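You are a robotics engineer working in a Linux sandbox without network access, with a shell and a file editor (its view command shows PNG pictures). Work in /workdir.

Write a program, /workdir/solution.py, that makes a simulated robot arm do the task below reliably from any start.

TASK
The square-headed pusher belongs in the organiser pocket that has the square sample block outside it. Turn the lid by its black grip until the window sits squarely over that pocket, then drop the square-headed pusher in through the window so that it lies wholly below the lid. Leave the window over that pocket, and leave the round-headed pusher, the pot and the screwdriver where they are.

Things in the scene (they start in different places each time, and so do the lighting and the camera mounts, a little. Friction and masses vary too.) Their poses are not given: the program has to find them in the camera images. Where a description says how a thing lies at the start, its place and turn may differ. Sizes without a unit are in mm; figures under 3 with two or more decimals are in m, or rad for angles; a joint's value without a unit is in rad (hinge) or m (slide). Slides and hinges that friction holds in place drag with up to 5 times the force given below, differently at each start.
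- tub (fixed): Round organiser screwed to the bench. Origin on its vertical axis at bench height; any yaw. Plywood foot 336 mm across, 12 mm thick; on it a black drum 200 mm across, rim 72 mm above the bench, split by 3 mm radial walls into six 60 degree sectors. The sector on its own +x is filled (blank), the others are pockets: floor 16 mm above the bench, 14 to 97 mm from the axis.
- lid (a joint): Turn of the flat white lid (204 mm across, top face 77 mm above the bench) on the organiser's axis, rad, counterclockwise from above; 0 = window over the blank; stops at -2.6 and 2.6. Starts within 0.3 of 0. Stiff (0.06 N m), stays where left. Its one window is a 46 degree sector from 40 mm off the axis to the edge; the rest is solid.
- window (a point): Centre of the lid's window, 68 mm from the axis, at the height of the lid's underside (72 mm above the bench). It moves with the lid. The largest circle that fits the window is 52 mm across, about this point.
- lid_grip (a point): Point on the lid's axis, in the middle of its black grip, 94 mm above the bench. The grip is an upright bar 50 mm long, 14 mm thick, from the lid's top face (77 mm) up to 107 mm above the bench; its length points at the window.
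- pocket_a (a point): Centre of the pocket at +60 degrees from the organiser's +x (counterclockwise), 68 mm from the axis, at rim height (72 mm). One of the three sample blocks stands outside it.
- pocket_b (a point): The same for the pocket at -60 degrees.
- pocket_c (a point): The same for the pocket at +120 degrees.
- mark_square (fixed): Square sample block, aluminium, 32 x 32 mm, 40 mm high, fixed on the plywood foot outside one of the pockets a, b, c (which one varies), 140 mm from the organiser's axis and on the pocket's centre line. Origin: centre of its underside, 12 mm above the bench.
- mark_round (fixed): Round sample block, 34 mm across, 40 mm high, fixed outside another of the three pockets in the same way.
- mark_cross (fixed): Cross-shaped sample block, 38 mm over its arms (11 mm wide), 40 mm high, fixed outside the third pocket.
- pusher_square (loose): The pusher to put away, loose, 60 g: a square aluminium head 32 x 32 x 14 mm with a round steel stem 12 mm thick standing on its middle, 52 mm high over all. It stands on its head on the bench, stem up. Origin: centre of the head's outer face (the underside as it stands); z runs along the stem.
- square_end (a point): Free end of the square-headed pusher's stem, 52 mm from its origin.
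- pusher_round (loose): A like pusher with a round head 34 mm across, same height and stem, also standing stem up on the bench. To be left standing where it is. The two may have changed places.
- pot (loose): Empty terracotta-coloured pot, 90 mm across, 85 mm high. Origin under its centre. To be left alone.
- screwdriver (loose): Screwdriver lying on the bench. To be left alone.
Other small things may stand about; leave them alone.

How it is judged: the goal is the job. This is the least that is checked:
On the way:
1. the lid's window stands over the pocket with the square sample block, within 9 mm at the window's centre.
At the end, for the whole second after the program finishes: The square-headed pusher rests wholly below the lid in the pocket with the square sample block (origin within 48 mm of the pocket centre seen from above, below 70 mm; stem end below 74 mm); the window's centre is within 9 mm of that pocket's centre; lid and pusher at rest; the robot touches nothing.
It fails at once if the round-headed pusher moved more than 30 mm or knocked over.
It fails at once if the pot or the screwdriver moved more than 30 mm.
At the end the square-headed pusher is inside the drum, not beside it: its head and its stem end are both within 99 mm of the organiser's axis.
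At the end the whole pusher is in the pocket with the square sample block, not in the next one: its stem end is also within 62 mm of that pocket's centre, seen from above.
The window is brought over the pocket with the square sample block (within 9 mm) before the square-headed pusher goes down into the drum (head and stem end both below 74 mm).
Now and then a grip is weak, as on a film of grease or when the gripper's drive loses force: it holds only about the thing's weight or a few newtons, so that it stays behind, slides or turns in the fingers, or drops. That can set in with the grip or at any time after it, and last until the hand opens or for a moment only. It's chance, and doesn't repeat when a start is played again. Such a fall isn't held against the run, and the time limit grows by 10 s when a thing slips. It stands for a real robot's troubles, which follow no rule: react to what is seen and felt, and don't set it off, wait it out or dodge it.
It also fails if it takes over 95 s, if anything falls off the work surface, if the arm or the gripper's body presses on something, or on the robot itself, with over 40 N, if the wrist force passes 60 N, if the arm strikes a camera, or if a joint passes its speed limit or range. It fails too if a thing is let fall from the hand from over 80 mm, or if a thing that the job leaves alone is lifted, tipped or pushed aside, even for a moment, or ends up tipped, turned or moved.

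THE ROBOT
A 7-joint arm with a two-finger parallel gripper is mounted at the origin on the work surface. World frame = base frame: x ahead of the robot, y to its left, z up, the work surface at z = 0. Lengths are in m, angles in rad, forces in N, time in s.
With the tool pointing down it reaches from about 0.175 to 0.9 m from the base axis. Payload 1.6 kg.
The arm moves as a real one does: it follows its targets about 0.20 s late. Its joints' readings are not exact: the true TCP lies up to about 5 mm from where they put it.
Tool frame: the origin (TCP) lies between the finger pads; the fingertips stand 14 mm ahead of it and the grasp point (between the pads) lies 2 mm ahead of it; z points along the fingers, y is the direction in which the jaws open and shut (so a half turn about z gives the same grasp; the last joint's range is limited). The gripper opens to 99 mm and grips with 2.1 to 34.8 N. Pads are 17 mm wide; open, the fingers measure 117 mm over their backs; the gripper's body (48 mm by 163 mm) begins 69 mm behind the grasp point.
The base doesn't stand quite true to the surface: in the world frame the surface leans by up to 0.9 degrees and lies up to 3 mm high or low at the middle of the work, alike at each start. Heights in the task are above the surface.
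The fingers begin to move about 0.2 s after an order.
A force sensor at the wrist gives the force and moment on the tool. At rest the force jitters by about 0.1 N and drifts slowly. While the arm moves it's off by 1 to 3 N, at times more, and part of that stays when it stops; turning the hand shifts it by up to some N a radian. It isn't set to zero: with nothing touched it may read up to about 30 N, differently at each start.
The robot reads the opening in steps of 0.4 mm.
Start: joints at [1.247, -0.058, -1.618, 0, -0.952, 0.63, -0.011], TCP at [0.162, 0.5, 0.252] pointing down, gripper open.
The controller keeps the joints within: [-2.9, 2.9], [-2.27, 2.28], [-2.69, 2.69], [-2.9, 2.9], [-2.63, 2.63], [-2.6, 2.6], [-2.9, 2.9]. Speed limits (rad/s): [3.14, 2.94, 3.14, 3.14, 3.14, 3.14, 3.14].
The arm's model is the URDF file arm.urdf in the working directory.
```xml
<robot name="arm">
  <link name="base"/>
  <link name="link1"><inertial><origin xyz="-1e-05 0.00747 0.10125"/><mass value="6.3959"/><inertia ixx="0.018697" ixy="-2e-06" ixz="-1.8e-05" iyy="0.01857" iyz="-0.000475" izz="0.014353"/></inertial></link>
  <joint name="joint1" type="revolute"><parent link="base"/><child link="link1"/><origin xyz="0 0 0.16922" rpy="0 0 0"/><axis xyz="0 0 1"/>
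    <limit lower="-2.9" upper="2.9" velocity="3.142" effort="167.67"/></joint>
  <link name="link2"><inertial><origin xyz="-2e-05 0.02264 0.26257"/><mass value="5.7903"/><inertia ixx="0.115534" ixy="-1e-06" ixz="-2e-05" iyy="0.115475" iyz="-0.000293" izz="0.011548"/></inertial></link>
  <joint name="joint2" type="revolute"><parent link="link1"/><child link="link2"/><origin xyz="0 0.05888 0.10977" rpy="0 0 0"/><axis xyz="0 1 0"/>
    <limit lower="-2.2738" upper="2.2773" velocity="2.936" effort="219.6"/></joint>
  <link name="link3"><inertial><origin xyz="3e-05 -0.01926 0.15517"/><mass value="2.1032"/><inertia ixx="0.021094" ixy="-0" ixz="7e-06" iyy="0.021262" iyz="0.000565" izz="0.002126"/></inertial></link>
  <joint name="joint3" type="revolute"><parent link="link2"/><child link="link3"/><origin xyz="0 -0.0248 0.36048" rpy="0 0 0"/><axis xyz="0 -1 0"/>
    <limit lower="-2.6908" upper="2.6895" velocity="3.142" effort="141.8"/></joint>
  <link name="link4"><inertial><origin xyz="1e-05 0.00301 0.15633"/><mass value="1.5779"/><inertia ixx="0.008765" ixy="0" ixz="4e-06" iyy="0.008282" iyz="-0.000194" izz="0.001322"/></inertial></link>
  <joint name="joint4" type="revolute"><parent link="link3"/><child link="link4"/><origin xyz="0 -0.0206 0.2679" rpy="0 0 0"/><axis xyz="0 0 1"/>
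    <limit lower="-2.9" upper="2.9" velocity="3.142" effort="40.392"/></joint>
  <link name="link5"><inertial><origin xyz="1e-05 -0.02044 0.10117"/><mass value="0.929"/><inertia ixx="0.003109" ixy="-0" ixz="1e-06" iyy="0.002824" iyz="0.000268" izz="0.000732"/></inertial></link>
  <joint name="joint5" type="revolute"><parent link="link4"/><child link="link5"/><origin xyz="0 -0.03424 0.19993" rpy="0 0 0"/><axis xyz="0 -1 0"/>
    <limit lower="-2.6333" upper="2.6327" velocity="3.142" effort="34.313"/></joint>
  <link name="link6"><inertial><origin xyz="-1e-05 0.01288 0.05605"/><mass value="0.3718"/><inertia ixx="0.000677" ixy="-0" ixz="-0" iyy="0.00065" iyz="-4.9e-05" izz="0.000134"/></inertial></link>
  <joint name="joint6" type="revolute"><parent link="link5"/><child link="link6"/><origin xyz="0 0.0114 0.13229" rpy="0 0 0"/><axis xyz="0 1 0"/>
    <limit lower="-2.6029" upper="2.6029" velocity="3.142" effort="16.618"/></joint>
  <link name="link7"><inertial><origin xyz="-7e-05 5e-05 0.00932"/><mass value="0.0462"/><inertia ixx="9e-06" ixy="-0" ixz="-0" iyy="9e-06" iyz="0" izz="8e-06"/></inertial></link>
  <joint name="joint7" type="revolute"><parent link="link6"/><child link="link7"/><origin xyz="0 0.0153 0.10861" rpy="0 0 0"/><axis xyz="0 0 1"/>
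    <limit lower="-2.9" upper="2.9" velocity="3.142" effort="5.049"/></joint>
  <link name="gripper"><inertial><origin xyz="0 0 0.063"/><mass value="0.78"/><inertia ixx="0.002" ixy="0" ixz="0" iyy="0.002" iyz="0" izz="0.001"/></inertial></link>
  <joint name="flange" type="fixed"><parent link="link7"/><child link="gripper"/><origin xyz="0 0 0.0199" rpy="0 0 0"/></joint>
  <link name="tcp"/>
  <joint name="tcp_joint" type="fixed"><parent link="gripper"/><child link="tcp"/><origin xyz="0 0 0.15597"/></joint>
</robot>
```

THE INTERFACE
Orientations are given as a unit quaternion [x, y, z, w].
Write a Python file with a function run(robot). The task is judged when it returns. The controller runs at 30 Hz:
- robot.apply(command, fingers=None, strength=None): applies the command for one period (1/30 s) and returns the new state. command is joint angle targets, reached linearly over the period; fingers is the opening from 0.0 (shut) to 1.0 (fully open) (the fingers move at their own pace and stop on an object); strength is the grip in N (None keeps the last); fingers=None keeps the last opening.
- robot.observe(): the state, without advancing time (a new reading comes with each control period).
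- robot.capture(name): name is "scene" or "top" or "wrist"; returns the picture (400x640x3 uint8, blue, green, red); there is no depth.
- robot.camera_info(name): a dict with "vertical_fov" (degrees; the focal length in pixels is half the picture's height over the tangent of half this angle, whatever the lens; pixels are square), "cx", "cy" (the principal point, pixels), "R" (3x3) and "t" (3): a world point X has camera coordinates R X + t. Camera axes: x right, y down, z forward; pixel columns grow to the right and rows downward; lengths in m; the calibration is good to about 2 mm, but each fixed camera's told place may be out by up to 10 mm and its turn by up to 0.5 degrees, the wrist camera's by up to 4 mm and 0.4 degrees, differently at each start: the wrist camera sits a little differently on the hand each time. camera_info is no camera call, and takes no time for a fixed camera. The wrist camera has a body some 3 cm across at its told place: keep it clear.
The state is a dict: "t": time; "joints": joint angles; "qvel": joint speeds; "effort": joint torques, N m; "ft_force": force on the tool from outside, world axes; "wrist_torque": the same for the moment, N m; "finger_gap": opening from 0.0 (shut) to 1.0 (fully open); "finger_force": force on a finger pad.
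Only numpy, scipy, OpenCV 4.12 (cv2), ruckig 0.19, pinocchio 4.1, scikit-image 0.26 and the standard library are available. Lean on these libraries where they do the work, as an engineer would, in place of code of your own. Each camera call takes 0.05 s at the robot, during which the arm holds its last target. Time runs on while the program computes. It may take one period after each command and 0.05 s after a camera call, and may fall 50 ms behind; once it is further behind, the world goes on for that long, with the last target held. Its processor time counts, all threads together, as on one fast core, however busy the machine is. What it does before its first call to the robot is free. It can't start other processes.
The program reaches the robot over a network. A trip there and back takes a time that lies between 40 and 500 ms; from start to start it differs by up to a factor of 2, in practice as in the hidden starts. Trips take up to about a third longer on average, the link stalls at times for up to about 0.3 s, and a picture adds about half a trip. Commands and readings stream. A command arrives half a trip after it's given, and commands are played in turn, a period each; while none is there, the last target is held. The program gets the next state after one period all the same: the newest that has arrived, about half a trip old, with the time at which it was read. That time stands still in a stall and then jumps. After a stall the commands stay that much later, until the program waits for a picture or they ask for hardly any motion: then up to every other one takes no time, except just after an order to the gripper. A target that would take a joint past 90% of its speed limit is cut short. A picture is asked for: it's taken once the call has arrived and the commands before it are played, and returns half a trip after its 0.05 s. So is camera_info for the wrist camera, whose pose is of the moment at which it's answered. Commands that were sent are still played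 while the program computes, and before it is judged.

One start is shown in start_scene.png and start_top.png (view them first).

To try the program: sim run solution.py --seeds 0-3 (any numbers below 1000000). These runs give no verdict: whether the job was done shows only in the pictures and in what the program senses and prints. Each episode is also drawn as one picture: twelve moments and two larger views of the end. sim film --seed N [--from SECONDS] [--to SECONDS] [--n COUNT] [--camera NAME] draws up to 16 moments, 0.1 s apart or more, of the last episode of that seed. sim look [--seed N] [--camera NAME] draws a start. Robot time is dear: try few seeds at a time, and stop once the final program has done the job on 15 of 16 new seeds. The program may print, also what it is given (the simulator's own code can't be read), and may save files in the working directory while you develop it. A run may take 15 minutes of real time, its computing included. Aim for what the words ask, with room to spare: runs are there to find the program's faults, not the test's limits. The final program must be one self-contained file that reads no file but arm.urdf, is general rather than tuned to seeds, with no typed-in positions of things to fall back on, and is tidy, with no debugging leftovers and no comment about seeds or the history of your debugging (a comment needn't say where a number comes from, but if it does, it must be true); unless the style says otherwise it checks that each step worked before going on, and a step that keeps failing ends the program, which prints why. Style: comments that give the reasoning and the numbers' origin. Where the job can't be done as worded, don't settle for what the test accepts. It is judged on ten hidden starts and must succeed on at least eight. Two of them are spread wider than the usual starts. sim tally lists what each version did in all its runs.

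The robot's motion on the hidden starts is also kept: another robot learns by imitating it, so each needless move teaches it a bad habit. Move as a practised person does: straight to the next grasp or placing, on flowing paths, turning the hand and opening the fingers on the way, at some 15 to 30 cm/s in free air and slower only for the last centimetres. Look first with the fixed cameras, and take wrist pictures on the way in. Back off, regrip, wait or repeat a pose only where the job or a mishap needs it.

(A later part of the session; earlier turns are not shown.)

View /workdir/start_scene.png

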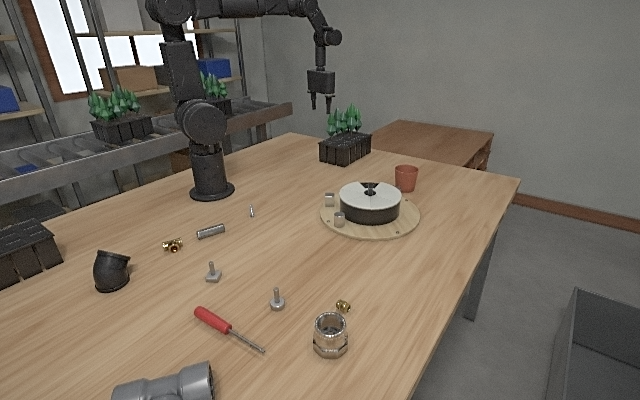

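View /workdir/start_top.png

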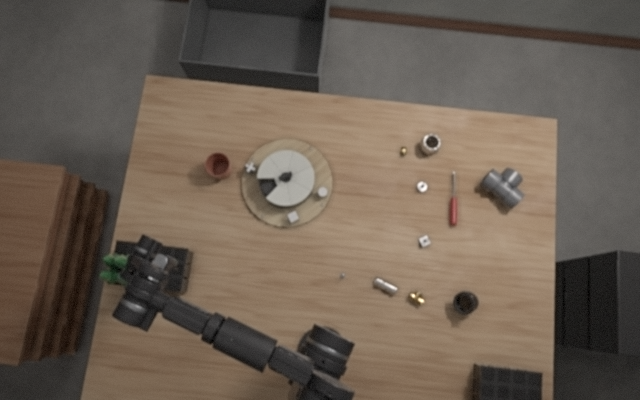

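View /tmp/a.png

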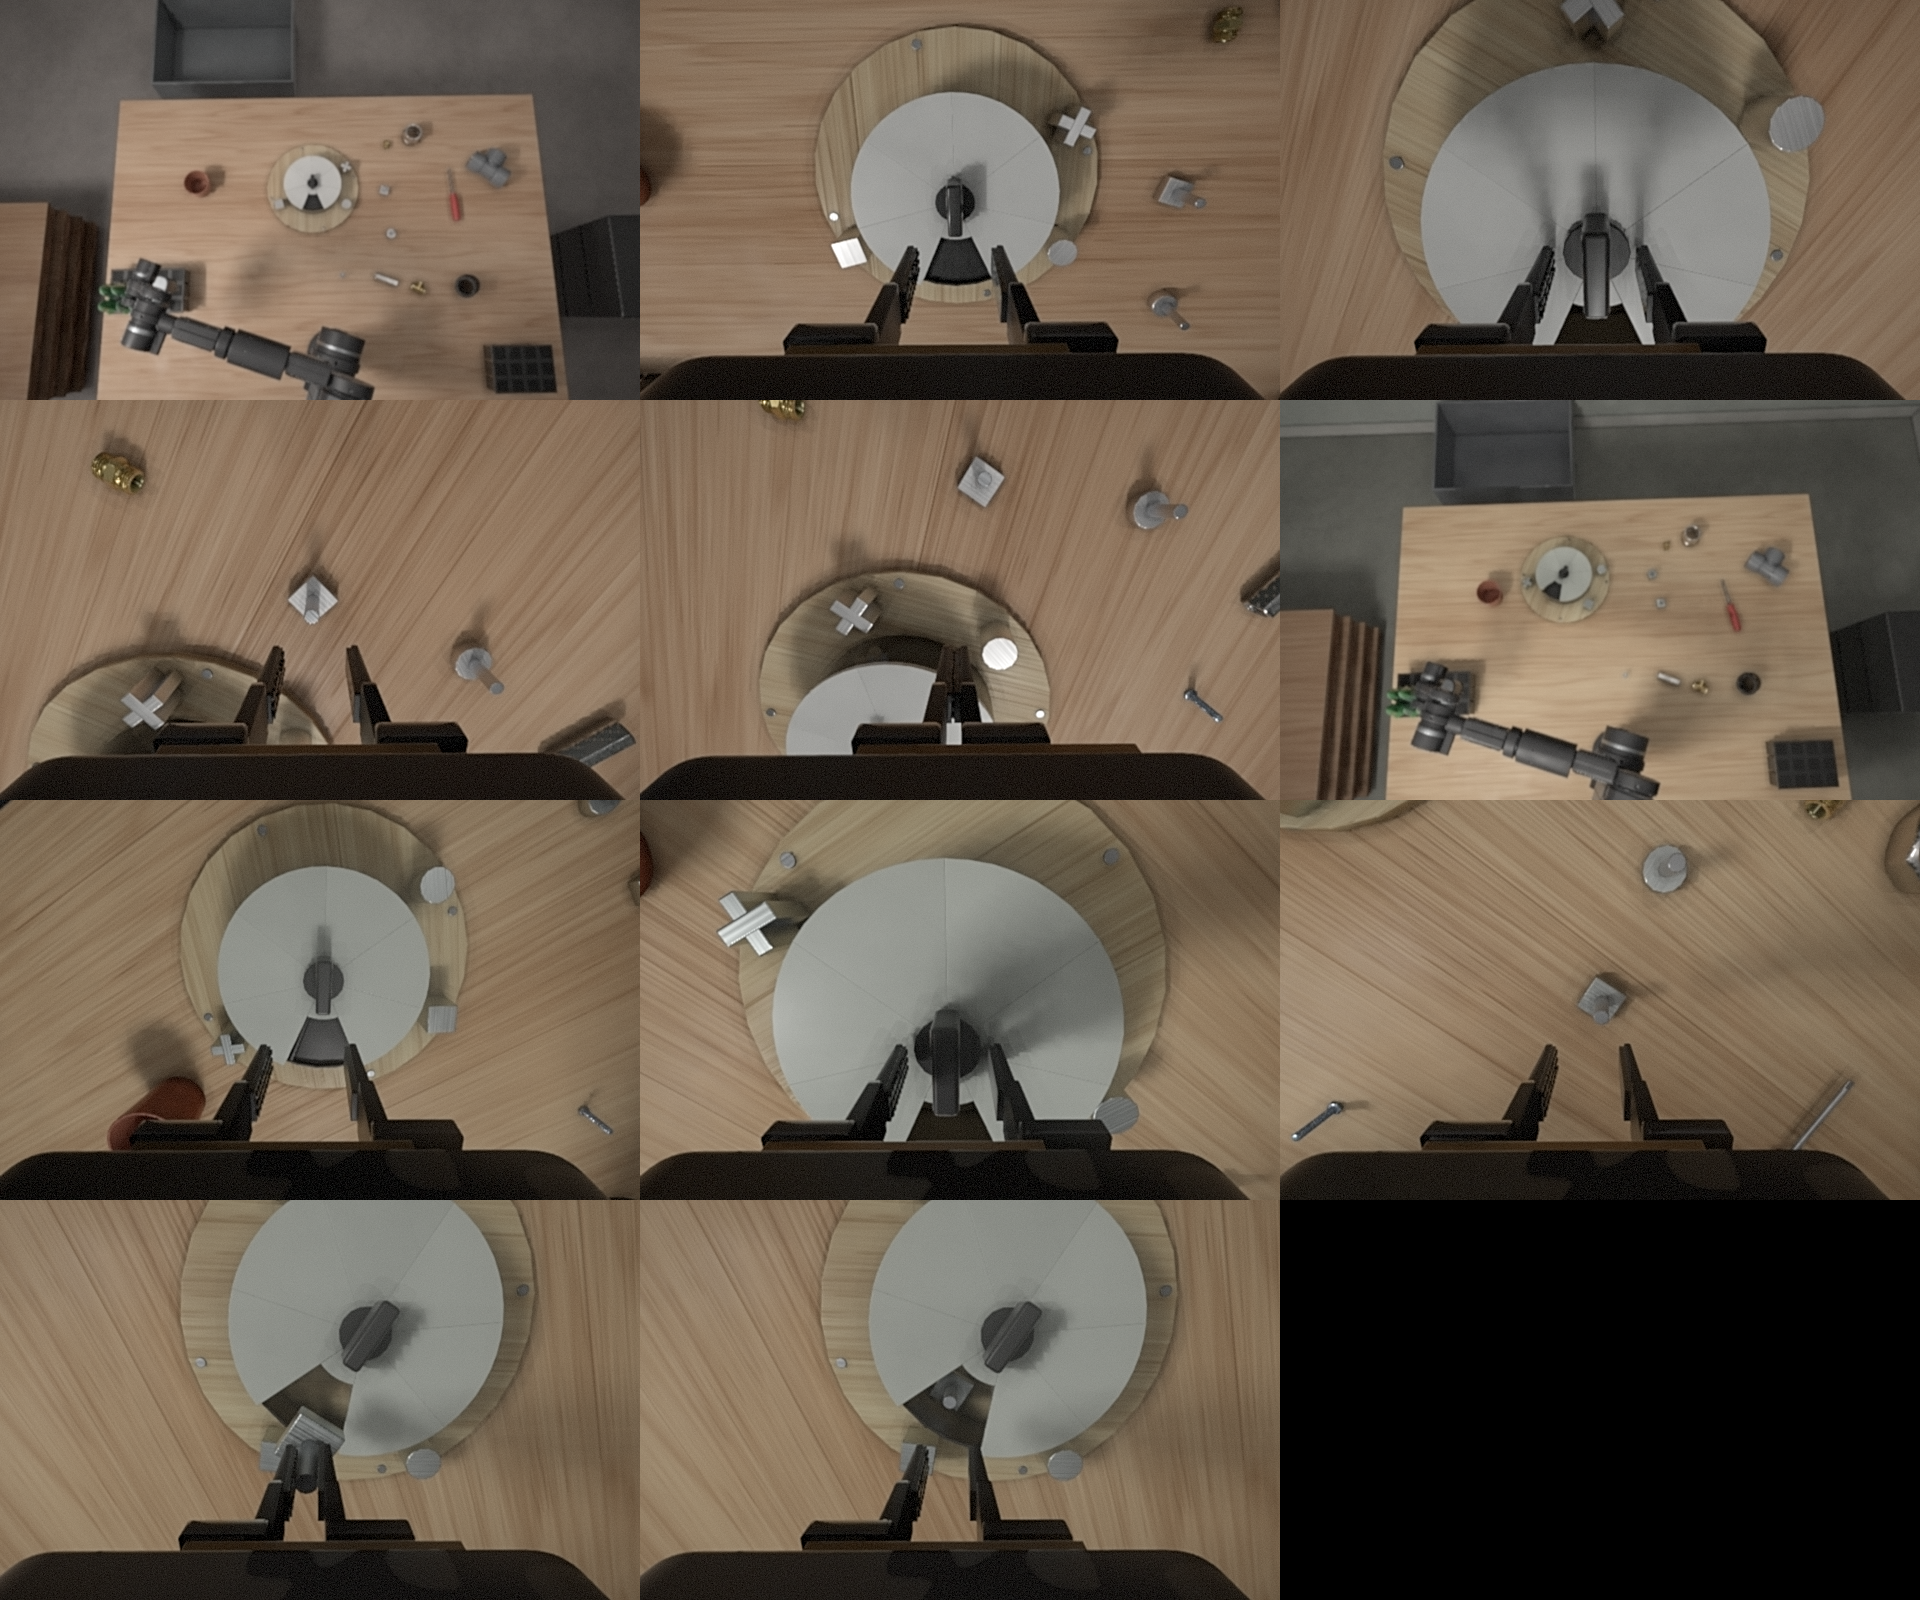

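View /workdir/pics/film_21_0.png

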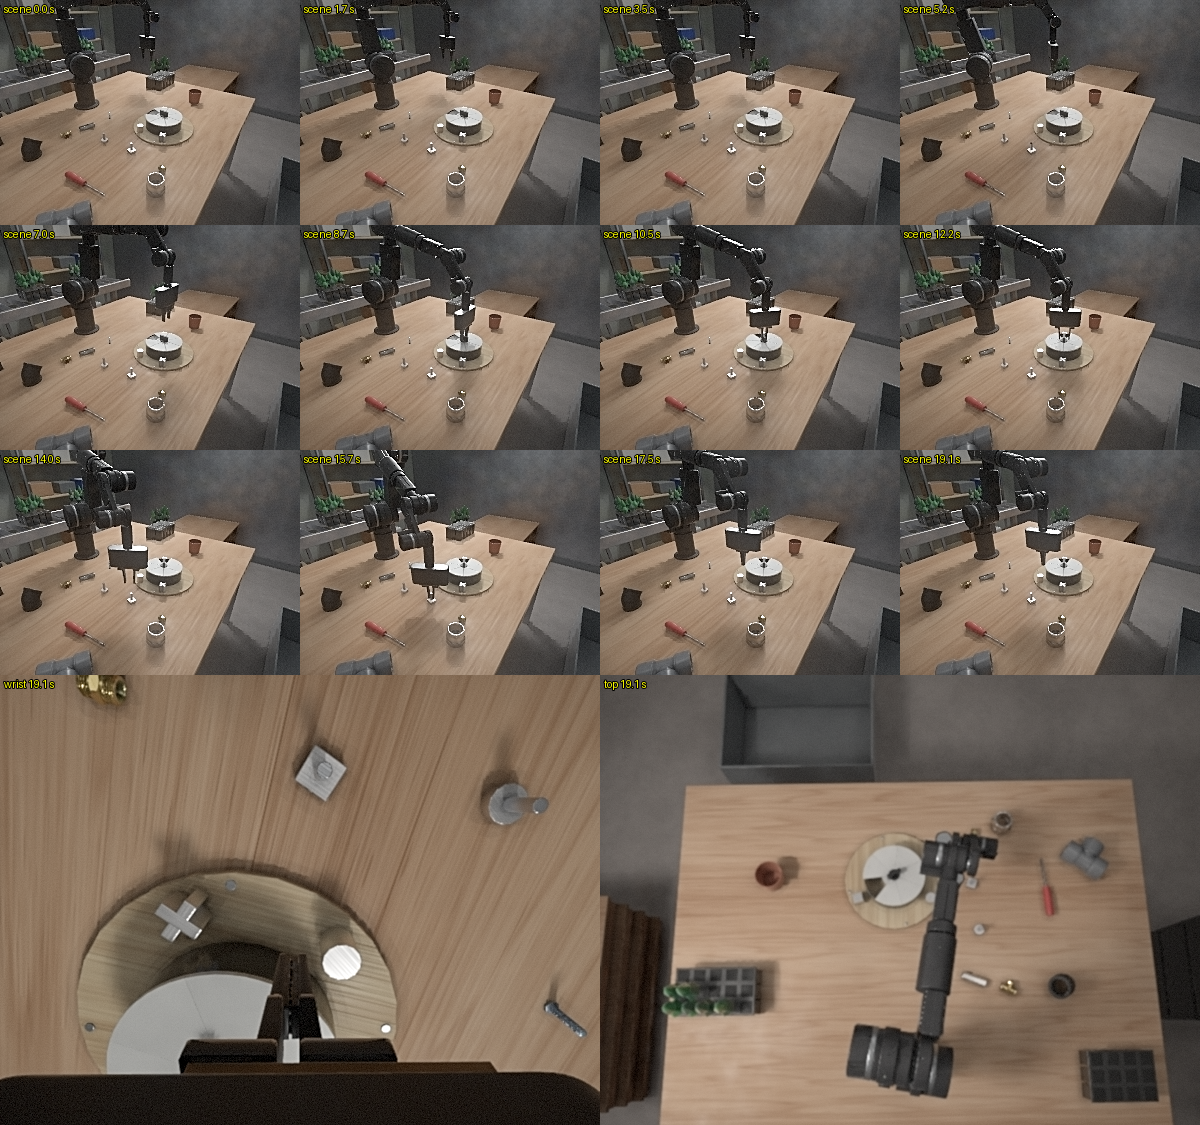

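```bash
cd /workdir; python3 - <<'E'
s=open('solution.py').read()
a=s.index("# ======================================== The pusher"); 
head=s[:a]
head=head.replace('''STEM_GRASP_HEIGHT = 0.038     # fingertips 10 mm above the head; in the pocket the hand's body
                              # then stays some 15 mm above the lid's grip
''','''STEM_GRASP_HEIGHT = 0.038     # fingertips 10 mm above the head, pads on the rest of the stem
CARRY_HEIGHT = 0.172          # the head passes 27 mm above the grip, room for the stem to slide
RELEASE_HEIGHT = 0.080        # head well below the lid, 26 mm above the floor.  The fingertips stay
                              # about as high as the stem will stand, so that they cannot ram a
                              # pusher that has slipped out on the way down.
''').replace('''STEM_FORCE = 12.0             # ample for 60 g, yet the stem slides before a bump does harm''','''STEM_FORCE = 15.0             # ample for 60 g, yet the stem slides before a bump does harm''')
head=head.replace('''    return points @ T[:3, :3].T + T[:3, 3]
''','''    return cv2.transform(np.asarray(points, float).reshape(-1, 1, 3), T[:3]).reshape(points.shape)
''')
head=head.replace('''    def settle(self):''','''    def can_follow(self, *poses):
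        """Whether straight legs through these poses stay within the arm's reach and ranges."""
        q = self.q
        try:
            for start, end in zip((self.pose, *poses), poses):
                for pose in np.linspace(start, end, 12):
                    q = inverse(pose, q)
        except Failure:
            return False
        return True

    def settle(self):''')
head=head.replace('''        return np.r_[place[:2], self.bench_height(place) + height]
''','''        return np.r_[place[:2], self.bench_height(place) + height]

    def rim(self):
        return self.centre + LID_RADIUS * heading(np.linspace(0, 2 * np.pi, 48))

    def window(self):
        """Corners of the window, as far out as the drum's wall."""
        angles = self.angle + np.linspace(-1, 1, 5) * WINDOW_HALF_ANGLE
        return self.centre + np.vstack([WINDOW_INNER * heading(angles[[-1, 0]]),
                                        POCKET_OUTER * heading(angles)])
''').replace('''        dx, dy = place[:2] - self.centre[:2]
''','''        dx, dy = (place[..., :2] - self.centre[:2]).T
''').replace("FOOT_RADIUS, FOOT_TOP, POCKET_FLOOR = 0.168, 0.012, 0.016","FOOT_RADIUS, FOOT_TOP = 0.168, 0.012\nPOCKET_OUTER, POCKET_FLOOR = 0.097, 0.016")
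head=head.replace('''    """Heading of the square block's pocket, and by how much that reading beats the next best."""
''','''    """Headings of the three blocks, the square one first, and the margin by which that reading
    beats the best one that has the square block elsewhere."""
    view.hide(view.project(lid.rim()))
''').replace('''    return yaw + np.median(errors) + POCKET_ANGLES[square], votes[order] - rival''','''    return yaw + np.median(errors) + np.roll(POCKET_ANGLES, -square), votes[order] - rival''')
head=head.replace('''    def hide(self, pixels):
        """Mark the convex hull of the pixels, and 3 pixels round it, as hidden."""
        hull = cv2.convexHull(np.round(pixels).astype(np.int32))
        cv2.fillConvexPoly(self.hidden, hull, 1)
        cv2.polylines(self.hidden, [hull], True, 1, 7)
''','''    def region(self, pixels, margin):
        """Mask of the pixels' convex hull, grown (or shrunk, if negative) by `margin` pixels."""
        mask = np.zeros_like(self.hidden)
        hull = cv2.convexHull(np.round(pixels).astype(np.int32))
        cv2.fillConvexPoly(mask, hull, 1)
        cv2.polylines(mask, [hull], True, int(margin > 0), 2 * abs(margin))
        return mask

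    def hide(self, pixels, margin=3):
        self.hidden |= self.region(pixels, margin)
''').replace("view.hide(view.project(lid.rim()))","view.hide(view.project(lid.rim()), 1)").replace("`hidden` marks pixels that show the robot's own hand.","`hidden` marks pixels to be ignored, such as the hand's.")
tail='''# ======================================== The pusher ========================================

# A toppled pusher rests on an edge of its head and on the end of its stem.
LYING_SLOPE = np.arctan2((HEAD_WIDTH - STEM_WIDTH) / 2, PUSHER_HEIGHT - HEAD_HEIGHT)
LYING_GRASP = 0.035  # along the stem from the origin; the pads then clear the head by 8 mm
LYING_AXIS_HEIGHT = (STEM_WIDTH / 2 * np.cos(LYING_SLOPE)
                     + (PUSHER_HEIGHT - LYING_GRASP) * np.sin(LYING_SLOPE))


class Pusher(NamedTuple):
    """The square pusher at rest."""
    place: np.ndarray  # the point under its stem, on whatever it rests on
    yaw: float         # heading of a side of the head; if lying, of the stem's free end
    lying: bool = False


def list_pushers(top, lid):
    """Places that look like a pusher from the top camera: the best two, squarer first, then others."""
    points = plane(np.arange(0.1, 0.9, 0.003), np.arange(-0.7, 0.7, 0.003), HEAD_HEIGHT)
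    r = 0.003 * np.hypot(*np.mgrid[-13:14, -13:14])
    inside, outside = (np.float32(mask / mask.sum()) for mask in (r < 0.016, abs(r - 0.031) < 0.007))
    score = cv2.filter2D(top.sample(top.metal, points), -1, inside - outside)
    # Only what has bare bench round it and lies within reach, off the organiser, can be one.
    blue, _, red = cv2.split(top.sample(top.image, points))
    score[cv2.filter2D(np.float32((red > 50) & (red > 1.2 * blue)), -1, outside) < 0.65] = 0
    x, y = points[..., 0], points[..., 1]
    score[(np.hypot(x, y) < 0.25) | (np.hypot(x, y) > 0.82)] = 0
    score[np.hypot(x - lid.centre[0], y - lid.centre[1]) < FOOT_RADIUS] = 0
    found = []
    for _ in range(6):
        i, j = np.unravel_index(score.argmax(), score.shape)
        if score[i, j] <= 0:
            break
        cv2.circle(score, (int(j), int(i)), 12, 0, -1)
        square, round_ = (match_shape(top, TOP_TEMPLATES[s], points[i, j], 0.005) for s in SHAPES[:2])
        found.append((max(square[0], round_[0]), square[0] - round_[0], square[1]))
    found.sort(key=lambda entry: -entry[0])
    found[:2] = sorted(found[:2], key=lambda entry: -entry[1])
    return [place for _, _, place in found[:4]]


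HEAD_POINTS, HEAD_DIRECTIONS = along(outline_of("square"), 12)


def measure_pusher(view, near, reach):
    """The square pusher standing on the bench within `reach` of the point `near` on it, or None."""
    near = near + [0, 0, HEAD_HEIGHT]
    square, round_ = (match_shape(view, WRIST_TEMPLATES[s], near, reach) for s in SHAPES[:2])
    score, centre, yaw = square
    if score < 0.7 or score < round_[0]:
        return None
    half = STEM_WIDTH / 2
    stem = centre + box((-half, half), (-half, half), (0, PUSHER_HEIGHT - HEAD_HEIGHT))

    def outline(x):
        return traced(view, view.T @ rigid(x[:3], [0, 0, x[3]]), HEAD_POINTS, HEAD_DIRECTIONS)

    # The head's size in the picture says little about its height, so that is held tightly.
    x, visible, found = fit_outline(view.metal, outline, np.r_[centre, yaw],
                                    [0.003, 0.003, 0.0007, 0.1], (3, 2),
                                    view.hidden | view.region(view.project(stem), 2), 2.0)
    if found.sum() < max(0.7 * visible.sum(), 18):
        return None
    return Pusher(x[:3] - [0, 0, HEAD_HEIGHT], x[3])


def head_edges():
    """Points on the head's twelve edges, their directions, and the normals of the faces that meet."""
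    half = np.array([HEAD_WIDTH, HEAD_WIDTH, HEAD_HEIGHT]) / 2
    rows = []
    for k, s1, s2 in itertools.product(range(3), (-1, 1), (-1, 1)):
        direction, first, second = np.roll(np.eye(3), -k, axis=0) * [[1], [s1], [s2]]
        for u in (-0.4, 0.4) if k == 2 else (-0.75, -0.25, 0.25, 0.75):
            rows.append(((u * direction + first + second) * half + [0, 0, half[2]],
                         direction, first, second))
    return np.float32(rows).transpose(1, 0, 2)


class EdgeMatcher:
    """Scores poses of the pusher by how well its edges lie on like-directed edges in a picture.

    This asks neither for a wooden background nor for the pusher to be upright, so it serves in the
    hand, in the pocket and after a fall.  Clutter scores about 0, a perfect match 1.
    """
    HEAD = head_edges()

    def __init__(self, view, ignore=0):
        self.view = view
        smooth = cv2.GaussianBlur(view.metal, (0, 0), 1.0)
        gx, gy = (cv2.Sobel(smooth, -1, *order, scale=1 / 8) for order in ((1, 0), (0, 1)))
        usable = np.float32((view.hidden | ignore) == 0)
        # Doubled angles make an edge the same whichever side is the brighter.  Slopes under about
        # 1.5 grey levels a pixel are grain and noise, and fade out.
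        weight = usable / (gx * gx + gy * gy + 1.5 ** 2)
        self.sharp = np.dstack([(gy * gy - gx * gx) * weight, -2 * gx * gy * weight, usable])
        self.wide = cv2.GaussianBlur(self.sharp, (0, 0), 2.0)

    def score(self, origins, rotations, field):
        """One score for each pose (origin, rotation matrix)."""
        view = self.view
        R = np.float32(view.T[:3, :3] @ rotations)
        t = np.float32(transform(view.T, origins))
        eye = -(t[:, None] @ R)[:, 0]  # the camera in the pusher's frame
        points, directions, first, second = self.HEAD
        facing = [eye @ n.T > (n * points).sum(1) for n in (first, second)]
        # Upright faces mirror their surroundings, so edges of the upper face count the most.
        upper = np.maximum(rotations[:, 2] @ first.T, rotations[:, 2] @ second.T) > 0.7
        weights = (facing[0] | facing[1]) * np.where(upper, 1.0, 0.3)

        # The stem shows two sides, which count by how long they look, and its end.
        across = eye * np.float32([1, 1, 0])
        across /= np.linalg.norm(across, axis=1, keepdims=True) + 1e-9
        side = across[:, [1, 0, 2]] * np.float32([-1, 1, 0])
        axis = np.broadcast_to(np.float32([0, 0, 1]), side.shape)
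        length = np.linalg.norm(eye[:, :2], axis=1) / np.linalg.norm(eye, axis=1)
        stem = [(sign * side * STEM_WIDTH / 2 + axis * z, axis, length)
                for sign in (-1, 1) for z in (0.022, 0.029, 0.036, 0.043, 0.049)]
        stem += [(sign * across * STEM_WIDTH / 2 + axis * PUSHER_HEIGHT, side, np.ones(len(t)))
                 for sign in (-1, 1)]
        stem = [np.stack(part, 1) for part in zip(*stem)]

        def in_camera(of_head, of_stem):
            both = np.hstack([np.broadcast_to(of_head, (len(t), *of_head.shape)), of_stem])
            return both @ R.transpose(0, 2, 1)

        X, D = in_camera(points, stem[0]) + t[:, None], in_camera(directions, stem[1])
        weights = np.hstack([weights, stem[2]])
        ray = X[..., :2] / X[..., 2:]
        dx, dy = np.moveaxis(D[..., :2] - ray * D[..., 2:], -1, 0)
        seen = cv2.remap(field, np.float32(ray * view.focal + view.centre), None, cv2.INTER_LINEAR)
        agreement = (seen[..., 0] * (dx * dx - dy * dy) + seen[..., 1] * 2 * dx * dy)
        agreement /= dx * dx + dy * dy + 1e-9
        # A pose is judged on what is in view of it, but a mere glimpse cannot score high.
        evidence = np.maximum((weights * seen[..., 2]).sum(1), 0.6 * weights.sum(1))
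        return (weights * agreement).sum(1) / evidence

    def best(self, frames, starts, steps):
        """Best (score, parameters), refining the most promising rows of `starts` on finer grids.

        frames(rows) gives origins and rotations; `steps` is the spacing of the starts.
        """
        chunks = np.array_split(starts, len(starts) // 4000 + 1)
        scores = np.concatenate([self.score(*frames(chunk), self.wide) for chunk in chunks])
        nudges = np.array(list(itertools.product(*[(-s, 0, s) if s else (0,) for s in steps])))
        rows = starts[np.argsort(-scores)[:20]]
        for scale in (0.5, 0.3, 0.15):
            trials = rows[:, None] + scale * nudges
            scores = self.score(*frames(trials.reshape(-1, len(steps))), self.sharp)
            scores = scores.reshape(len(rows), -1)
            rows = trials[np.arange(len(rows)), scores.argmax(1)]
        return scores.max(), rows[scores.max(1).argmax()]


def resting_frames(rows):
    """Origins and rotations for rows (x, y, z, yaw, lying) with the meanings of Pusher."""
    lying = rows[:, 4:]
    turns = np.c_[rows[:, 3], lying * (np.pi / 2 + LYING_SLOPE)]
    rotations = Rotation.from_euler("ZY", turns).as_matrix()
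    return rows[:, :3] + lying * ([0, 0, LYING_AXIS_HEIGHT] - LYING_GRASP * rotations[..., 2]), rotations


def search_pusher(view, ignore, places, may_lie=True):
    """Best (score, Pusher) resting at one of the places, which are 4 mm apart."""
    if len(places) == 0:
        return -1.0, None
    step = np.radians(15)
    postures = [(k * step, 0) for k in range(6)] + [(k * step, 1) for k in range(24 * may_lie)]
    starts = np.c_[np.repeat(places, len(postures), axis=0), np.tile(postures, (len(places), 1))]
    score, row = EdgeMatcher(view, ignore).best(resting_frames, starts, (0.004, 0.004, 0, step, 0))
    return score, Pusher(row[:3], row[3], bool(row[4]))


def measure_in_hand(view, pose, head_yaw):
    """Where the held pusher's head is, seen from above, and its yaw; None if it is not made out.

    The jaws fix the stem sideways.  It can sit off the pads' middle, slide down, swing about the
    jaws' axis and spin.
    """
    def frames(rows):
        off, slide, swing, spin = rows.T
        turns = np.c_[np.full(len(rows), pose[3]), swing, head_yaw - pose[3] + spin]
        rotations = Rotation.from_euler("ZYZ", turns).as_matrix()
        held = pose[:3] + off[:, None] * heading(pose[3])
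        return held - (STEM_GRASP_HEIGHT + slide[:, None]) * rotations[..., 2], rotations

    matcher, steps = EdgeMatcher(view), (0.003, 0.004, 0.1, np.radians(15))
    score, row = matcher.best(frames, np.zeros((1, 4)), steps)
    if score < MATCHED:
        starts = box(range(-1, 2), range(-1, 7), range(-3, 4), range(-3, 3)) * steps
        score, row = max((score, row), matcher.best(frames, starts, steps), key=lambda m: m[0])
    print("DBG hand", score, row)
    if score < PLAUSIBLE:
        return None
    origins, rotations = frames(row[None])
    return origins[0] + HEAD_HEIGHT / 2 * rotations[0, :, 2], head_yaw + row[3]


# ========================================== The job ==========================================

class Job:
    def __init__(self, robot):
        self.arm = Arm(robot)
        self.camera = WristCamera(self.arm)
        top = View(robot.capture("top"), robot.camera_info("top"))
        centre = search_lid(top, np.arange(0.15, 0.95, 0.003), np.arange(-0.7, 0.7, 0.003))
        self.lid = Lid(centre, search_window(top, centre))
        self.blocks, _ = read_blocks(top, TOP_TEMPLATES, self.lid)
        self.candidates = list_pushers(top, self.lid)
        self.bystanders = []  # places of the things that look like the pusher but are not

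    @property
    def pocket(self):
        """Heading of the pocket with the square block."""
        return self.blocks[0]

    # ---- The lid ----

    def grip_yaw(self):
        """Hand yaw along the lid's grip, nearest the present one, with room for the turn.

        The lid's travel (under 140 degrees) and a half turn together fit in joint 7's range, so
        there always is one.
        """
        now, lid = self.arm.pose[3], self.lid
        turn = wrap(self.pocket - lid.angle)
        yaws = now + wrap(lid.angle - now, np.pi) + np.pi * np.arange(-2, 3)
        fitting = [yaw for yaw in yaws
                   if max(abs(wrist_angle(lid.centre, yaw + t)) for t in (0, turn)) < WRIST_RANGE]
        if not fitting:
            raise Failure("the wrist has no room to turn the lid")
        return min(fitting, key=lambda yaw: abs(yaw - now))

    def survey(self):
        """From above the grip, measure the lid and read the blocks."""
        arm, rough, yaw = self.arm, self.lid, self.grip_yaw()
        for attempt in range(ATTEMPTS):
            # A look that fails is repeated from higher up and with the hand turned, which
            # changes what the fingers hide and where the light glints.
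            turned = yaw + 0.4 * attempt * np.sign(wrist_angle(rough.centre, yaw))
            arm.move((pose_at(rough.centre, LID_VIEW_HEIGHT + 0.02 * attempt, turned), FAST),
                     opening=0.04)
            view = self.camera.look()
            steps = np.arange(-0.165, 0.165, 0.003)
            centre = search_lid(view, rough.centre[0] + steps, rough.centre[1] + steps)
            lid = measure_lid(view, centre, 0.004)
            if lid is None or not self.camera.calibrated:
                continue
            blocks, margin = read_blocks(view, WRIST_TEMPLATES, lid)
            print("DBG blocks", margin, blocks, self.blocks)
            # A clear view wins by 0.05 or more; less will do if the top camera said the same.
            if margin > (0.02 if abs(wrap(blocks[0] - self.pocket)) < 0.2 else 0.045):
                self.lid, self.blocks = lid, blocks
                # The top camera is out by much the same at the pushers as at the lid.
                self.candidates = [place + lid.centre - rough.centre for place in self.candidates]
                return
        raise Failure("the wrist camera cannot make out the lid and the square block")

    def window_error(self):
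        return wrap(self.pocket - self.lid.angle)

    def turn_lid(self):
        arm = self.arm
        for _ in range(ATTEMPTS):
            centre, yaw = self.lid.centre, self.grip_yaw()
            bench = self.lid.bench_height(centre)
            grasp = pose_at(centre, bench + LID_GRASP_HEIGHT, yaw)
            above = pose_at(centre, bench + GRIP_TOP + FINGERTIP + 0.015, yaw)
            if arm.pose[2] > above[2]:
                arm.move((above, FAST), (grasp, SLOW))
            else:
                arm.move((grasp, SLOW))
            held = abs(arm.close(LID_FORCE) - GRIP_THICKNESS) < 0.003
            if held:
                # A grip that turns in the fingers prises them apart; one held off its axis pushes
                # the wrist sideways.
                rest = arm.force
                held = arm.move((grasp + [0, 0, 0, self.window_error(), 0], SLOW), turn_rate=TURN,
                                stop_if=lambda: arm.gap > GRIP_THICKNESS + 0.008
                                or np.linalg.norm(arm.force - rest) > 30)
                arm.settle()
            # The window is checked from where the hand is, between the opened fingers.  After a
            # slip they open wider than the grip is long, so that the hand can turn round it.
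            opening = 0.045 if held and arm.gap < GRIP_THICKNESS + 0.003 else 0.07
            arm.open(opening, opening - 0.01)
            self.check_lid()
            if abs(self.window_error()) < LID_TOLERANCE:
                return
            print(f"the window is {np.degrees(self.window_error()):.0f} degrees off; turning again")
        raise Failure("the lid does not come round to the square block's pocket")

    def check_lid(self):
        """Measure the lid again, rising for a fuller view if the hand hides too much of it."""
        arm = self.arm
        lid = measure_lid(self.camera.look(), self.lid.centre, 0.001)
        if lid is None:
            arm.move((pose_at(arm.pose, LID_VIEW_HEIGHT, arm.pose[3]), FAST))
            lid = measure_lid(self.camera.look(), self.lid.centre, 0.002)
        if lid is None:
            raise Failure("the wrist camera cannot make out the lid's window")
        self.lid = lid

    # ---- Finding the pusher ----

    def level(self, height):
        """World z of a height above the bench at the organiser."""
        return self.lid.bench_height(self.lid.centre) + height

    def roomy_yaw(self, place):
        """The hand's present yaw, as far as that leaves joint 7 the eighth of a turn needed to
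        square the head to the window.  The stem is round, so any yaw grips it."""
        yaw = self.arm.pose[3]
        for spot in (self.lid.point(DROP_RADIUS, self.pocket, 0), place):
            angle, room = wrist_angle(spot, yaw), WRIST_RANGE - np.pi / 4
            yaw += angle - np.clip(angle, -room, room)
        return yaw

    def find_pusher(self):
        """Go over the likeliest place and measure the square pusher there; else try the next."""
        arm = self.arm
        for height in (CLEAR_HEIGHT - 0.02, CARRY_HEIGHT):
            for k, candidate in enumerate(self.candidates):
                place = np.r_[candidate[:2], self.lid.bench_height(candidate)]
                up = pose_at(arm.pose, max(arm.pose[2], self.level(CLEAR_HEIGHT + 0.005)), arm.pose[3])
                arm.move((up, FAST), (pose_at(place, place[2] + height, self.roomy_yaw(place)), FAST),
                         opening=STEM_OPENING)
                pusher = measure_pusher(self.camera.look(), place, 0.02)
                if pusher:
                    self.bystanders = self.candidates[:k] + self.candidates[k + 1:2]
                    return pusher
        raise Failure("the square-headed pusher is not to be seen")

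    def places_round(self, spot, reach):
        """A 4 mm grid on the bench within reach of a spot, with radii and headings from the window."""
        steps = np.arange(-reach, reach, 0.004)
        places = plane(spot[0] + steps, spot[1] + steps, 0.0).reshape(-1, 3)
        places = places[np.hypot(*(places[:, :2] - spot[:2]).T) < reach]
        for other in self.bystanders:
            places = places[np.hypot(*(places - other)[:, :2].T) > 0.02]
        places[:, 2] = self.lid.bench_height(places)
        dx, dy = (places - self.lid.centre)[:, :2].T
        return places, np.hypot(dx, dy), wrap(np.arctan2(dy, dx) - self.lid.angle)

    def look_in_pocket(self, view, may_lie):
        """Score of the best match for the pusher on the pocket's floor, seen through the window."""
        places, radius, angle = self.places_round(self.lid.point(0.06, self.lid.angle, 0), 0.045)
        inside = (radius < POCKET_OUTER) & (np.abs(angle) < np.radians(30))
        return search_pusher(view, 1 - view.region(view.project(self.lid.window()), -2),
                             places[inside] + [0, 0, POCKET_FLOOR], may_lie)[0]

    def look_outside(self, view, spot, reach):
        """Best (score, Pusher) on the bench, the foot or the lid near a spot."""
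        lid = self.lid
        # The organiser's own edges are masked, lest they be taken for the pusher's.
        known = np.zeros_like(view.hidden)
        for angle in self.blocks:
            corners = 0.023 * heading(np.linspace(0, 2 * np.pi, 12))
            known |= view.region(view.project(lid.point(BLOCK_RADIUS, angle, BLOCK_TOP) + corners), 1)
        grip = box((-0.025, 0.025), (-0.007, 0.007), (0, GRIP_TOP - LID_TOP))
        known |= view.region(view.project(transform(rigid(lid.centre, [0, 0, lid.angle]), grip)), 3)
        rim, window = view.project(lid.rim()), view.project(lid.window())
        borders = sum(view.region(edge, 3) - view.region(edge, -3) for edge in (rim, window)) > 0

        places, radius, _ = self.places_round(spot, reach)
        on_lid = radius < LID_RADIUS
        places[:, 2] += np.where(on_lid, LID_TOP, FOOT_TOP * (radius < FOOT_RADIUS))
        return max(search_pusher(view, known | borders, places[on_lid]),
                   search_pusher(view, known | view.region(rim, 3), places[~on_lid]),
                   key=lambda match: match[0])

    def find_again(self, spot):
        """Look for the pusher round the spot where it left the hand.  None if it is in the pocket."""
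        arm, lid = self.arm, self.lid
        outward = np.arctan2(*(spot - lid.centre)[1::-1])
        for attempt in range(ATTEMPTS):
            # The camera sits 81 mm behind the fingers; this puts the spot in the clear middle of
            # its picture.  Later looks are from higher up and from other sides of the spot.
            yaw = self.roomy_yaw(spot)
            stand = spot + 0.045 * heading(yaw) + 0.04 * (attempt > 0) * heading(outward + 2 * (attempt - 1))
            height = self.level(CARRY_HEIGHT + 0.03 * attempt)
            arm.move((pose_at(arm.pose, max(arm.pose[2], self.level(CLEAR_HEIGHT + 0.02)), arm.pose[3]), FAST),
                     (pose_at(stand, height, yaw), FAST), opening=0.06)
            view = self.camera.look()
            score, pusher = self.look_outside(view, spot, 0.08 + 0.03 * attempt)
            inside = self.look_in_pocket(view, True)
            print("DBG again", spot, score, pusher, inside)
            if max(score, inside) > MATCHED:
                return pusher if score > inside else None
        raise Failure("the pusher left the hand and is not to be seen, in the pocket or outside")

    # ---- Moving the pusher ----

    def finger_room(self, place, yaw):
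        """Clearance of the opened fingers at a place from the things that stand round it."""
        lid = self.lid
        if place[2] > self.level(LID_TOP / 2):
            things = [(lid.point(r, lid.angle, 0), 0.008) for r in np.linspace(-0.02, 0.02, 5)]
        else:
            things = [(lid.centre, LID_RADIUS)] + [(other, 0.017) for other in self.bystanders]
            things += [(lid.point(BLOCK_RADIUS, angle, 0), 0.02) for angle in self.blocks]
        corners = box((-0.008, 0.008), np.array([-1, 1]) * (STEM_OPENING / 2 + 0.009), (0,))
        corners = transform(rigid(place, [0, 0, yaw]), corners)
        return min(np.hypot(*(corners - centre)[:, :2].T).min() - radius for centre, radius in things)

    def grasp_stem(self, grasp, above):
        """Come down on the stem and grip it.  False if it is not between the fingers."""
        arm = self.arm
        legs = [(above, FAST), (grasp, SLOW)]
        if np.hypot(*(above - arm.pose)[:2]) > 0.02 or abs(above[3] - arm.pose[3]) > 0.3:
            legs.insert(0, (pose_at(above, min(arm.pose[2], max(above[2], self.level(CLEAR_HEIGHT))), above[3]), FAST))
        arm.move(*legs, opening=STEM_OPENING)
        for _ in range(ATTEMPTS):
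            if abs(arm.close(STEM_FORCE) - STEM_WIDTH) > 0.003:
                break
            if arm.state["finger_force"] > STEM_FORCE / 2:
                return True
            print("the grip on the stem is weak; gripping again")
            arm.open(0.022, 0.018)
        arm.open(STEM_OPENING, min(arm.gap + 0.004, STEM_OPENING - 0.002))
        return False

    def carry(self, *legs, push_limit=np.inf):
        """Move with the pusher.  Returns the spot where it was lost or met something, else None."""
        arm, rest, spots = self.arm, self.arm.force, []

        def mishap():
            if arm.gap < STEM_WIDTH - 0.003 or np.linalg.norm(arm.force - rest) > push_limit:
                spots.append(forward(arm.state["joints"])[:3, 3])
            return bool(spots)

        arm.move(*legs, stop_if=mishap)
        arm.settle(stop_if=mishap)
        return spots[0] if spots else None

    def lift_legs(self, end):
        """Straight up clear of whatever stands near, then over the lid at carrying height."""
        start, height = self.arm.pose, self.level(CARRY_HEIGHT)
        cruise = pose_at(end, height, end[3])
        return [(pose_at(start, height - 0.025, start[3]), FAST),
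                (pose_at(0.7 * start + 0.3 * cruise, height, 0.7 * start[3] + 0.3 * end[3]), FAST),
                (cruise, FAST)]

    def put_standing(self, pusher):
        """Take the pusher by its stem and drop it in, head squared to the window.

        Returns the spot where it left the hand, or was left, if that was not as planned.
        """
        arm, lid, place = self.arm, self.lid, pusher.place
        # The present yaw does unless the pusher has come to stand close to something.
        yaws = self.roomy_yaw(place) + np.radians(15) * np.array(sorted(range(-12, 13), key=abs))
        yaws = [yaw for yaw in yaws if abs(wrist_angle(place, yaw)) < WRIST_RANGE]
        yaw = max(yaws, key=lambda yaw: min(self.finger_room(place, yaw), 0.005))
        if self.finger_room(place, yaw) < 0:
            raise Failure("there is no room for the fingers round the pusher")
        if not self.grasp_stem(pose_at(place, place[2] + STEM_GRASP_HEIGHT, yaw),
                               pose_at(place, place[2] + PUSHER_HEIGHT + FINGERTIP + 0.01, yaw)):
            return place

        drop = lid.point(DROP_RADIUS, lid.angle, RELEASE_HEIGHT)
        turn = self.squaring_turn(pusher.yaw, drop)
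        lost_at = self.carry(*self.lift_legs(pose_at(drop, 0, yaw + turn)))
        if lost_at is not None:
            return lost_at
        view = self.camera.look()
        if arm.gap < STEM_WIDTH - 0.003:
            return drop
        # If the picture is unclear, the firm grip on the stem is evidence enough.
        head, head_yaw = (measure_in_hand(view, view.hand, pusher.yaw + turn)
                          or (view.hand - [0, 0, STEM_GRASP_HEIGHT - HEAD_HEIGHT / 2, 0, 0], lid.angle))
        offset = head[:3] - view.hand[:3]
        turn = self.squaring_turn(head_yaw, drop)
        target = drop - transform(rigid([0, 0, 0], [0, 0, turn]), offset)
        entry = lid.bench_height(drop) + LID_TOP + 0.012 + HEAD_HEIGHT / 2 - offset[2]
        yaw = arm.pose[3] + turn
        lost_at = self.carry((pose_at(target, entry, yaw), FAST), (pose_at(target, drop[2], yaw), SLOW),
                             push_limit=12)
        arm.open(0.022, 0.016)
        return lost_at

    def squaring_turn(self, head_yaw, drop):
        """The least turn of the hand that squares the head to the window and that joint 7 allows."""
        turn = wrap(self.lid.angle - head_yaw, np.pi / 2)
        while abs(angle := wrist_angle(drop, self.arm.pose[3] + turn)) > WRIST_RANGE + 0.05:
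            turn += np.sign(angle) * np.pi / 2
        return turn

    def put_lying(self, pusher):
        """Take a toppled pusher across its stem and tip it in head first.

        Flat, it is as long as the window.  So its stem is pointed at the lid's axis and the hand
        leans outwards until the head hangs in the window; let go, it slides off the lid's edge.
        Returns the spot where it left the hand, or was left, if that was not as planned.
        """
        arm, lid, place = self.arm, self.lid, pusher.place
        if self.finger_room(place, pusher.yaw) < -0.003:
            raise Failure("the pusher has toppled where the fingers have no room")
        tips, lean = 0.004, np.radians(40)  # fingertips above the ground; the hand's lean
        ahead = FINGERTIP + tips - LYING_AXIS_HEIGHT  # of the stem's axis from the TCP
        # With the stem held here, the head is 8 mm from the drum's wall and the fingertips are
        # just above the lid.
        held = lid.point(0.05, lid.angle, LID_TOP + 0.013)
        tcp = held + ahead * (np.sin(lean) * heading(lid.angle) + [0, 0, np.cos(lean)])
        plans = []
        for flip, laps in itertools.product(range(-3, 4), (-1, 0, 1)):
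            yaw = wrap(pusher.yaw - arm.pose[3]) + arm.pose[3] + flip * np.pi
            turn = wrap(lid.angle + np.pi - pusher.yaw) + laps * 2 * np.pi
            grasp = pose_at(place, place[2] + FINGERTIP + tips, yaw)
            release = pose_at(tcp, tcp[2], yaw + turn, lean if flip % 2 else -lean)
            plans.append((abs(yaw - arm.pose[3]) + abs(turn), grasp, release))
        for _, grasp, release in sorted(plans, key=lambda plan: plan[0]):
            over = release + [0, 0, 0.05, 0, 0]
            if (max(abs(wrist_angle(p, p[3])) for p in (grasp, release)) < np.pi
                    and arm.can_follow(grasp, pose_at(over, self.level(CARRY_HEIGHT), over[3]), over, release)):
                break
        else:
            raise Failure("the wrist cannot bring the toppled pusher to the window")
        if not self.grasp_stem(grasp, grasp + [0, 0, 0.045, 0, 0]):
            return place
        lost_at = self.carry(*self.lift_legs(release), (over, FAST), (release, SLOW), push_limit=20)
        arm.open(0.024, 0.018)
        arm.move((arm.pose + [0, 0, 0.04, 0, 0], FAST),
                 (pose_at(arm.pose, self.level(CARRY_HEIGHT), arm.pose[3]), FAST))
        return lost_at

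    def put_away(self):
        arm, pusher = self.arm, self.find_pusher()
        for _ in range(ATTEMPTS):
            spot = self.put_lying(pusher) if pusher.lying else self.put_standing(pusher)
            if spot is None:
                # Withdraw upwards; from there the camera sees into the pocket.
                if not pusher.lying:
                    arm.move((pose_at(arm.pose, self.level(CARRY_HEIGHT), arm.pose[3]), FAST))
                view = self.camera.look()
                score = self.look_in_pocket(view, False)
                print("DBG pocket", score)
                if score > MATCHED:
                    break
                spot = self.lid.point(DROP_RADIUS, self.lid.angle, 0)
            else:
                print("the pusher did not come along or slipped out; looking for it")
            pusher = self.find_again(spot)
            if pusher is None:
                break
        else:
            raise Failure("the pusher keeps slipping from the fingers")


def run(robot):
    try:
        job = Job(robot)
        job.survey()
        job.turn_lid()
        job.put_away()
        print("done: the pusher is in the square block's pocket, with the window over it")
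    except Failure as reason:
        print(f"stopped: {reason}")
'''
s=head+tail
s=s.replace("import itertools\n","import itertools\nfrom typing import NamedTuple\n").replace("from scipy.optimize import least_squares\n","from scipy.optimize import least_squares\nfrom scipy.spatial.transform import Rotation\n")
s=s.replace('''def box(xs, ys, zs):
    return np.array(list(itertools.product(xs, ys, zs)))''','''def box(*axes):
    """Every combination of the axes' values, one to a row."""
    return np.array(list(itertools.product(*axes)))''')
s=s.replace("def measure_lid(view, guess, spread):","def measure_lid(view, centre, spread):").replace("np.r_[guess.centre, search_window(view, guess.centre)]","np.r_[centre, search_window(view, centre)]")
s=s.replace("ATTEMPTS = 4\n","STEM_OPENING = 0.030          # 9 mm of room on each side of the stem\nMATCHED, PLAUSIBLE = 0.5, 0.35\nATTEMPTS = 4\n")
s=s.replace("def settle(self):","def settle(self, stop_if=None):").replace('''            q = self.state["joints"]
            if np''','''            q = self.state["joints"]
            if stop_if:
                stop_if()
            if np''')
s=s.replace('''        view.T = self.tool_to_camera @ np.linalg.inv(forward(arm.state["joints"]))
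''','''        hand = forward(arm.state["joints"])
        view.T = self.tool_to_camera @ np.linalg.inv(hand)
        view.hand = np.r_[hand[:3, 3], arm.pose[3:]]
''')
open('solution.py','w').write(s)
E
cat > dev/hook_drop.py <<'E'

def HOOK(p):
    """Test only: let go of the pusher part-way through the first carry."""
    ap=p.apply; S=dict(n=None,done=False,armed=False)
    def apply(q,fingers=None,strength=None):
        if strength==STEM_FORCE and not S['done'] and not S['armed']:
            S['armed']=True; S['p0']=forward(q)[:3,3].copy()
            S['d']=[.06,.13,.19,.24][int(abs(p.infos['top'][0]['t'][0])*1e7)%4]
        if S['armed'] and not S['done'] and np.hypot(*(forward(q)[:3,3]-S['p0'])[:2])>S['d']:
            S['done']=True; S['n']=0; print('HOOK drop at',S['d'])
        if S['n'] is not None:
            if S['n']==0: fingers=.17
            if S['n']==6: fingers=0.
            S['n']+=1
        st=ap(q,fingers=fingers,strength=strength); return st
    p.apply=apply
E
sed -i 's/from solution import \*/from solution import */; s/round(np.degrees(pk)%360)/round(np.degrees(pk[0])%360)/; s/round(np.degrees(pk)%360,1)/round(np.degrees(pk[0])%360,1)/; s/measure_lid(v,Lid(c,0),.004)/measure_lid(v,c,.004)/; s/lid.lean\*57.3,//; s/L.bench_height(P)+.014/L.bench_height(P)/' dev/off.py; python3 dev/off.py | sed 's/np.float64//g'
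```

```text
data/p_225796.pkl [0.554 0.098 0.077] 258 12 0.03 [ 0.438 -0.185  0.546 -0.259  0.272 -0.045  0.247 -0.224] 2.35
data/p_240598.pkl [0.449 0.188 0.077] 333 283 0.03 [ 0.548 -0.292  0.496 -0.231  0.255 -0.186  0.243 -0.225] 0.9
data/p_271170.pkl [0.491 0.08  0.077] 18 132 0.029 [ 0.553 -0.237  0.6   -0.297  0.245 -0.226  0.261 -0.184] 0.63
data/p_301316.pkl [0.557 0.101 0.077] 226 178 0.012 [ 0.54  -0.245  0.477 -0.255  0.195  0.538  0.24  -0.215] 0.64
data/p_301317.pkl [0.512 0.113 0.077] 219 265 0.033 [ 0.53  -0.237  0.402 -0.248  0.756 -0.316  0.232 -0.213] 0.6
data/p_440530.pkl [0.5   0.218 0.077] 223 332 0.027 [ 0.337 -0.256  0.593 -0.274  0.233 -0.207  0.757 -0.321] 0.59
data/p_523924.pkl [0.599 0.059 0.077] 179 118 0.019 [ 0.581 -0.205  0.419 -0.221  0.275 -0.039  0.247 -0.218] 0.64
data/p_611478.pkl [0.545 0.176 0.077] 116 52 0.03 [ 0.485 -0.163  0.446 -0.219  0.242 -0.226  0.644  0.303] 0.54
data/p_642151.pkl [0.596 0.074 0.077] 281 331 0.017 [ 0.655 -0.217  0.507 -0.229  0.265  0.537  0.255 -0.214] 0.44
data/p_708294.pkl [0.557 0.026 0.077] 103 155 0.021 [ 0.428 -0.179  0.663 -0.165  0.253 -0.217  0.263  0.529] 0.44
data/p_767002.pkl [0.542 0.188 0.077] 281 325 0.028 [ 0.471 -0.29   0.664 -0.191  0.689  0.255  0.569 -0.422] 0.46
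data/p_776523.pkl [0.548 0.152 0.077] 219 151 0.018 [ 0.561 -0.249  0.669 -0.177  0.269 -0.175  0.255 -0.217] 1.12
data/p_825827.pkl [0.632 0.185 0.077] 149 217 0.015 [ 0.521 -0.167  0.635 -0.142  0.761 -0.286  0.235 -0.199] 0.49
data/p_826896.pkl [0.518 0.209 0.077] 299 239 0.024 [ 0.555 -0.335  0.476 -0.301  0.239 -0.218  0.254 -0.179] 0.56
data/g_271170.pkl BA [492.033  92.578  80.743  17.667  -0.527  -0.173  -0.75    1.225   0.462   0.18    0.156   0.057]
   True [-0.619  0.962  0.307] [0.188 0.128 0.363] [492.333  92.334  80.   ] 17.4 132.6 0.088 0.28
   True [-0.913  0.731  0.466] [ 0.091  0.088 -0.07 ] [491.727  93.028  80.164] 17.6 132.6 0.097 0.19
   True [-0.76   1.14   0.093] [0.259 0.125 0.167] [492.25   92.028  80.334] 17.8 78.0 0.017 0.2
   True [-0.771  1.009  0.466] [ 0.339  0.07  -0.009] [492.126  91.864  79.106] 18.0 75.3 0.0 0.26
   True [-0.556  1.184  0.317] [0.267 0.024 0.117] [492.291  92.869  80.3  ] 17.7 132.5 0.054 0.27
   True [-0.761  0.622  0.547] [0.059 0.176 0.325] (array([ 552.478, -224.281,    5.534]), (60.3)) None 0.14
   True [-0.79   1.054  0.127] [0.211 0.138 0.19 ] (array([ 553.301, -223.835,    5.365]), (59.3)) None 0.13
data/g_523924.pkl BA [589.58   62.314  81.145 180.455  -0.356  -0.291  -2.847  -1.17   -0.389   0.153   0.408   0.172]
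   True [-2.05  -1.469 -0.578] [0.089 0.207 0.263] [589.34   61.719  80.222] 180.4 118.7 0.114 0.2
   True [-2.018 -0.924 -1.27 ] [0.301 0.186 0.27 ] [590.21   62.773  81.139] 179.9 118.9 0.118 0.19
   True [-1.912 -1.117 -1.343] [0.242 0.147 0.228] [590.077  61.778  81.346] 180.1 118.6 0.062 0.19
   True [-2.195 -1.125 -0.967] [0.264 0.199 0.041] [589.588  61.925  80.38 ] 180.6 119.3 0.071 0.21
   True [-1.93  -0.741 -0.782] [0.351 0.152 0.248] [589.845  62.596  80.912] 180.5 236.2 0.08 0.19
   True [-1.938 -1.041 -1.327] [0.255 0.161 0.266] (array([ 578.218, -202.224,    5.496]), (72.4)) None 0.1
   True [-2.041 -1.359 -0.702] [0.133 0.234 0.393] (array([ 577.899, -201.649,    5.141]), (72.2)) None 0.11
data/g_776523.pkl BA [532.039 150.131  78.501 218.327  -0.307  -0.442  -1.234  -1.986  -0.582   0.1    -0.027   0.014]
   True [-0.865 -1.637 -2.584] [0.135 0.037 0.023] [532.821 150.177  79.296] 218.3 152.3 0.086 0.26
   True [-0.842 -1.618 -2.753] [ 0.15  -0.096 -0.204] [532.512 150.293  79.906] 218.6 152.3 0.03 0.25
   True [-0.77  -1.39  -3.014] [ 0.249 -0.071 -0.111] [532.061 149.248  80.169] 218.2 152.2 0.095 0.26
   True [-0.864 -1.638 -2.941] [0.184 0.043 0.099] [531.402 149.428  79.425] 218.1 152.1 0.067 0.26
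   True [-0.657 -1.517 -2.57 ] [ 0.152 -0.201 -0.231] [532.188 150.259  80.329] 218.8 152.9 0.028 0.25
   True [-0.767 -1.927 -2.379] [ 0.026 -0.094 -0.129] (array([ 549.623, -247.566,    6.111]), (38.2)) None 0.13
   True [-0.698 -1.496 -2.685] [ 0.17  -0.06   0.053] (array([ 549.268, -247.126,    5.892]), (38.8)) None 0.12
data/g_825827.pkl BA [636.494 171.758  79.862 147.686  -0.523  -0.317   1.88   -0.609  -0.237   0.169   0.14    0.033]
   True [ 2.174 -0.418 -1.202] [0.175 0.178 0.443] [637.18  171.393  79.606] 147.3 217.7 0.079 0.21
   True [ 2.26  -0.373 -1.506] [0.212 0.079 0.233] [636.606 171.775  80.386] 147.3 218.0 0.077 0.21
   True [ 2.27  -0.556 -1.475] [0.101 0.084 0.27 ] [636.243 171.786  80.808] 147.3 217.5 0.084 0.21
   True [ 2.28  -0.348 -1.411] [0.215 0.077 0.255] [636.104 171.495  79.927] 147.4 217.6 0.089 0.22
   True [ 2.122 -0.179 -1.182] [0.235 0.088 0.18 ] [636.431 171.762  80.367] 147.5 218.2 0.058 0.21
   True [ 2.236 -0.383 -1.461] [0.198 0.096 0.253] (array([ 531.219, -185.483,    4.677]), (3.3)) None 0.11
   True [ 2.045 -0.332 -1.189] [0.204 0.189 0.34 ] (array([ 531.365, -184.358,    4.367]), (2.1)) None 0.14
```

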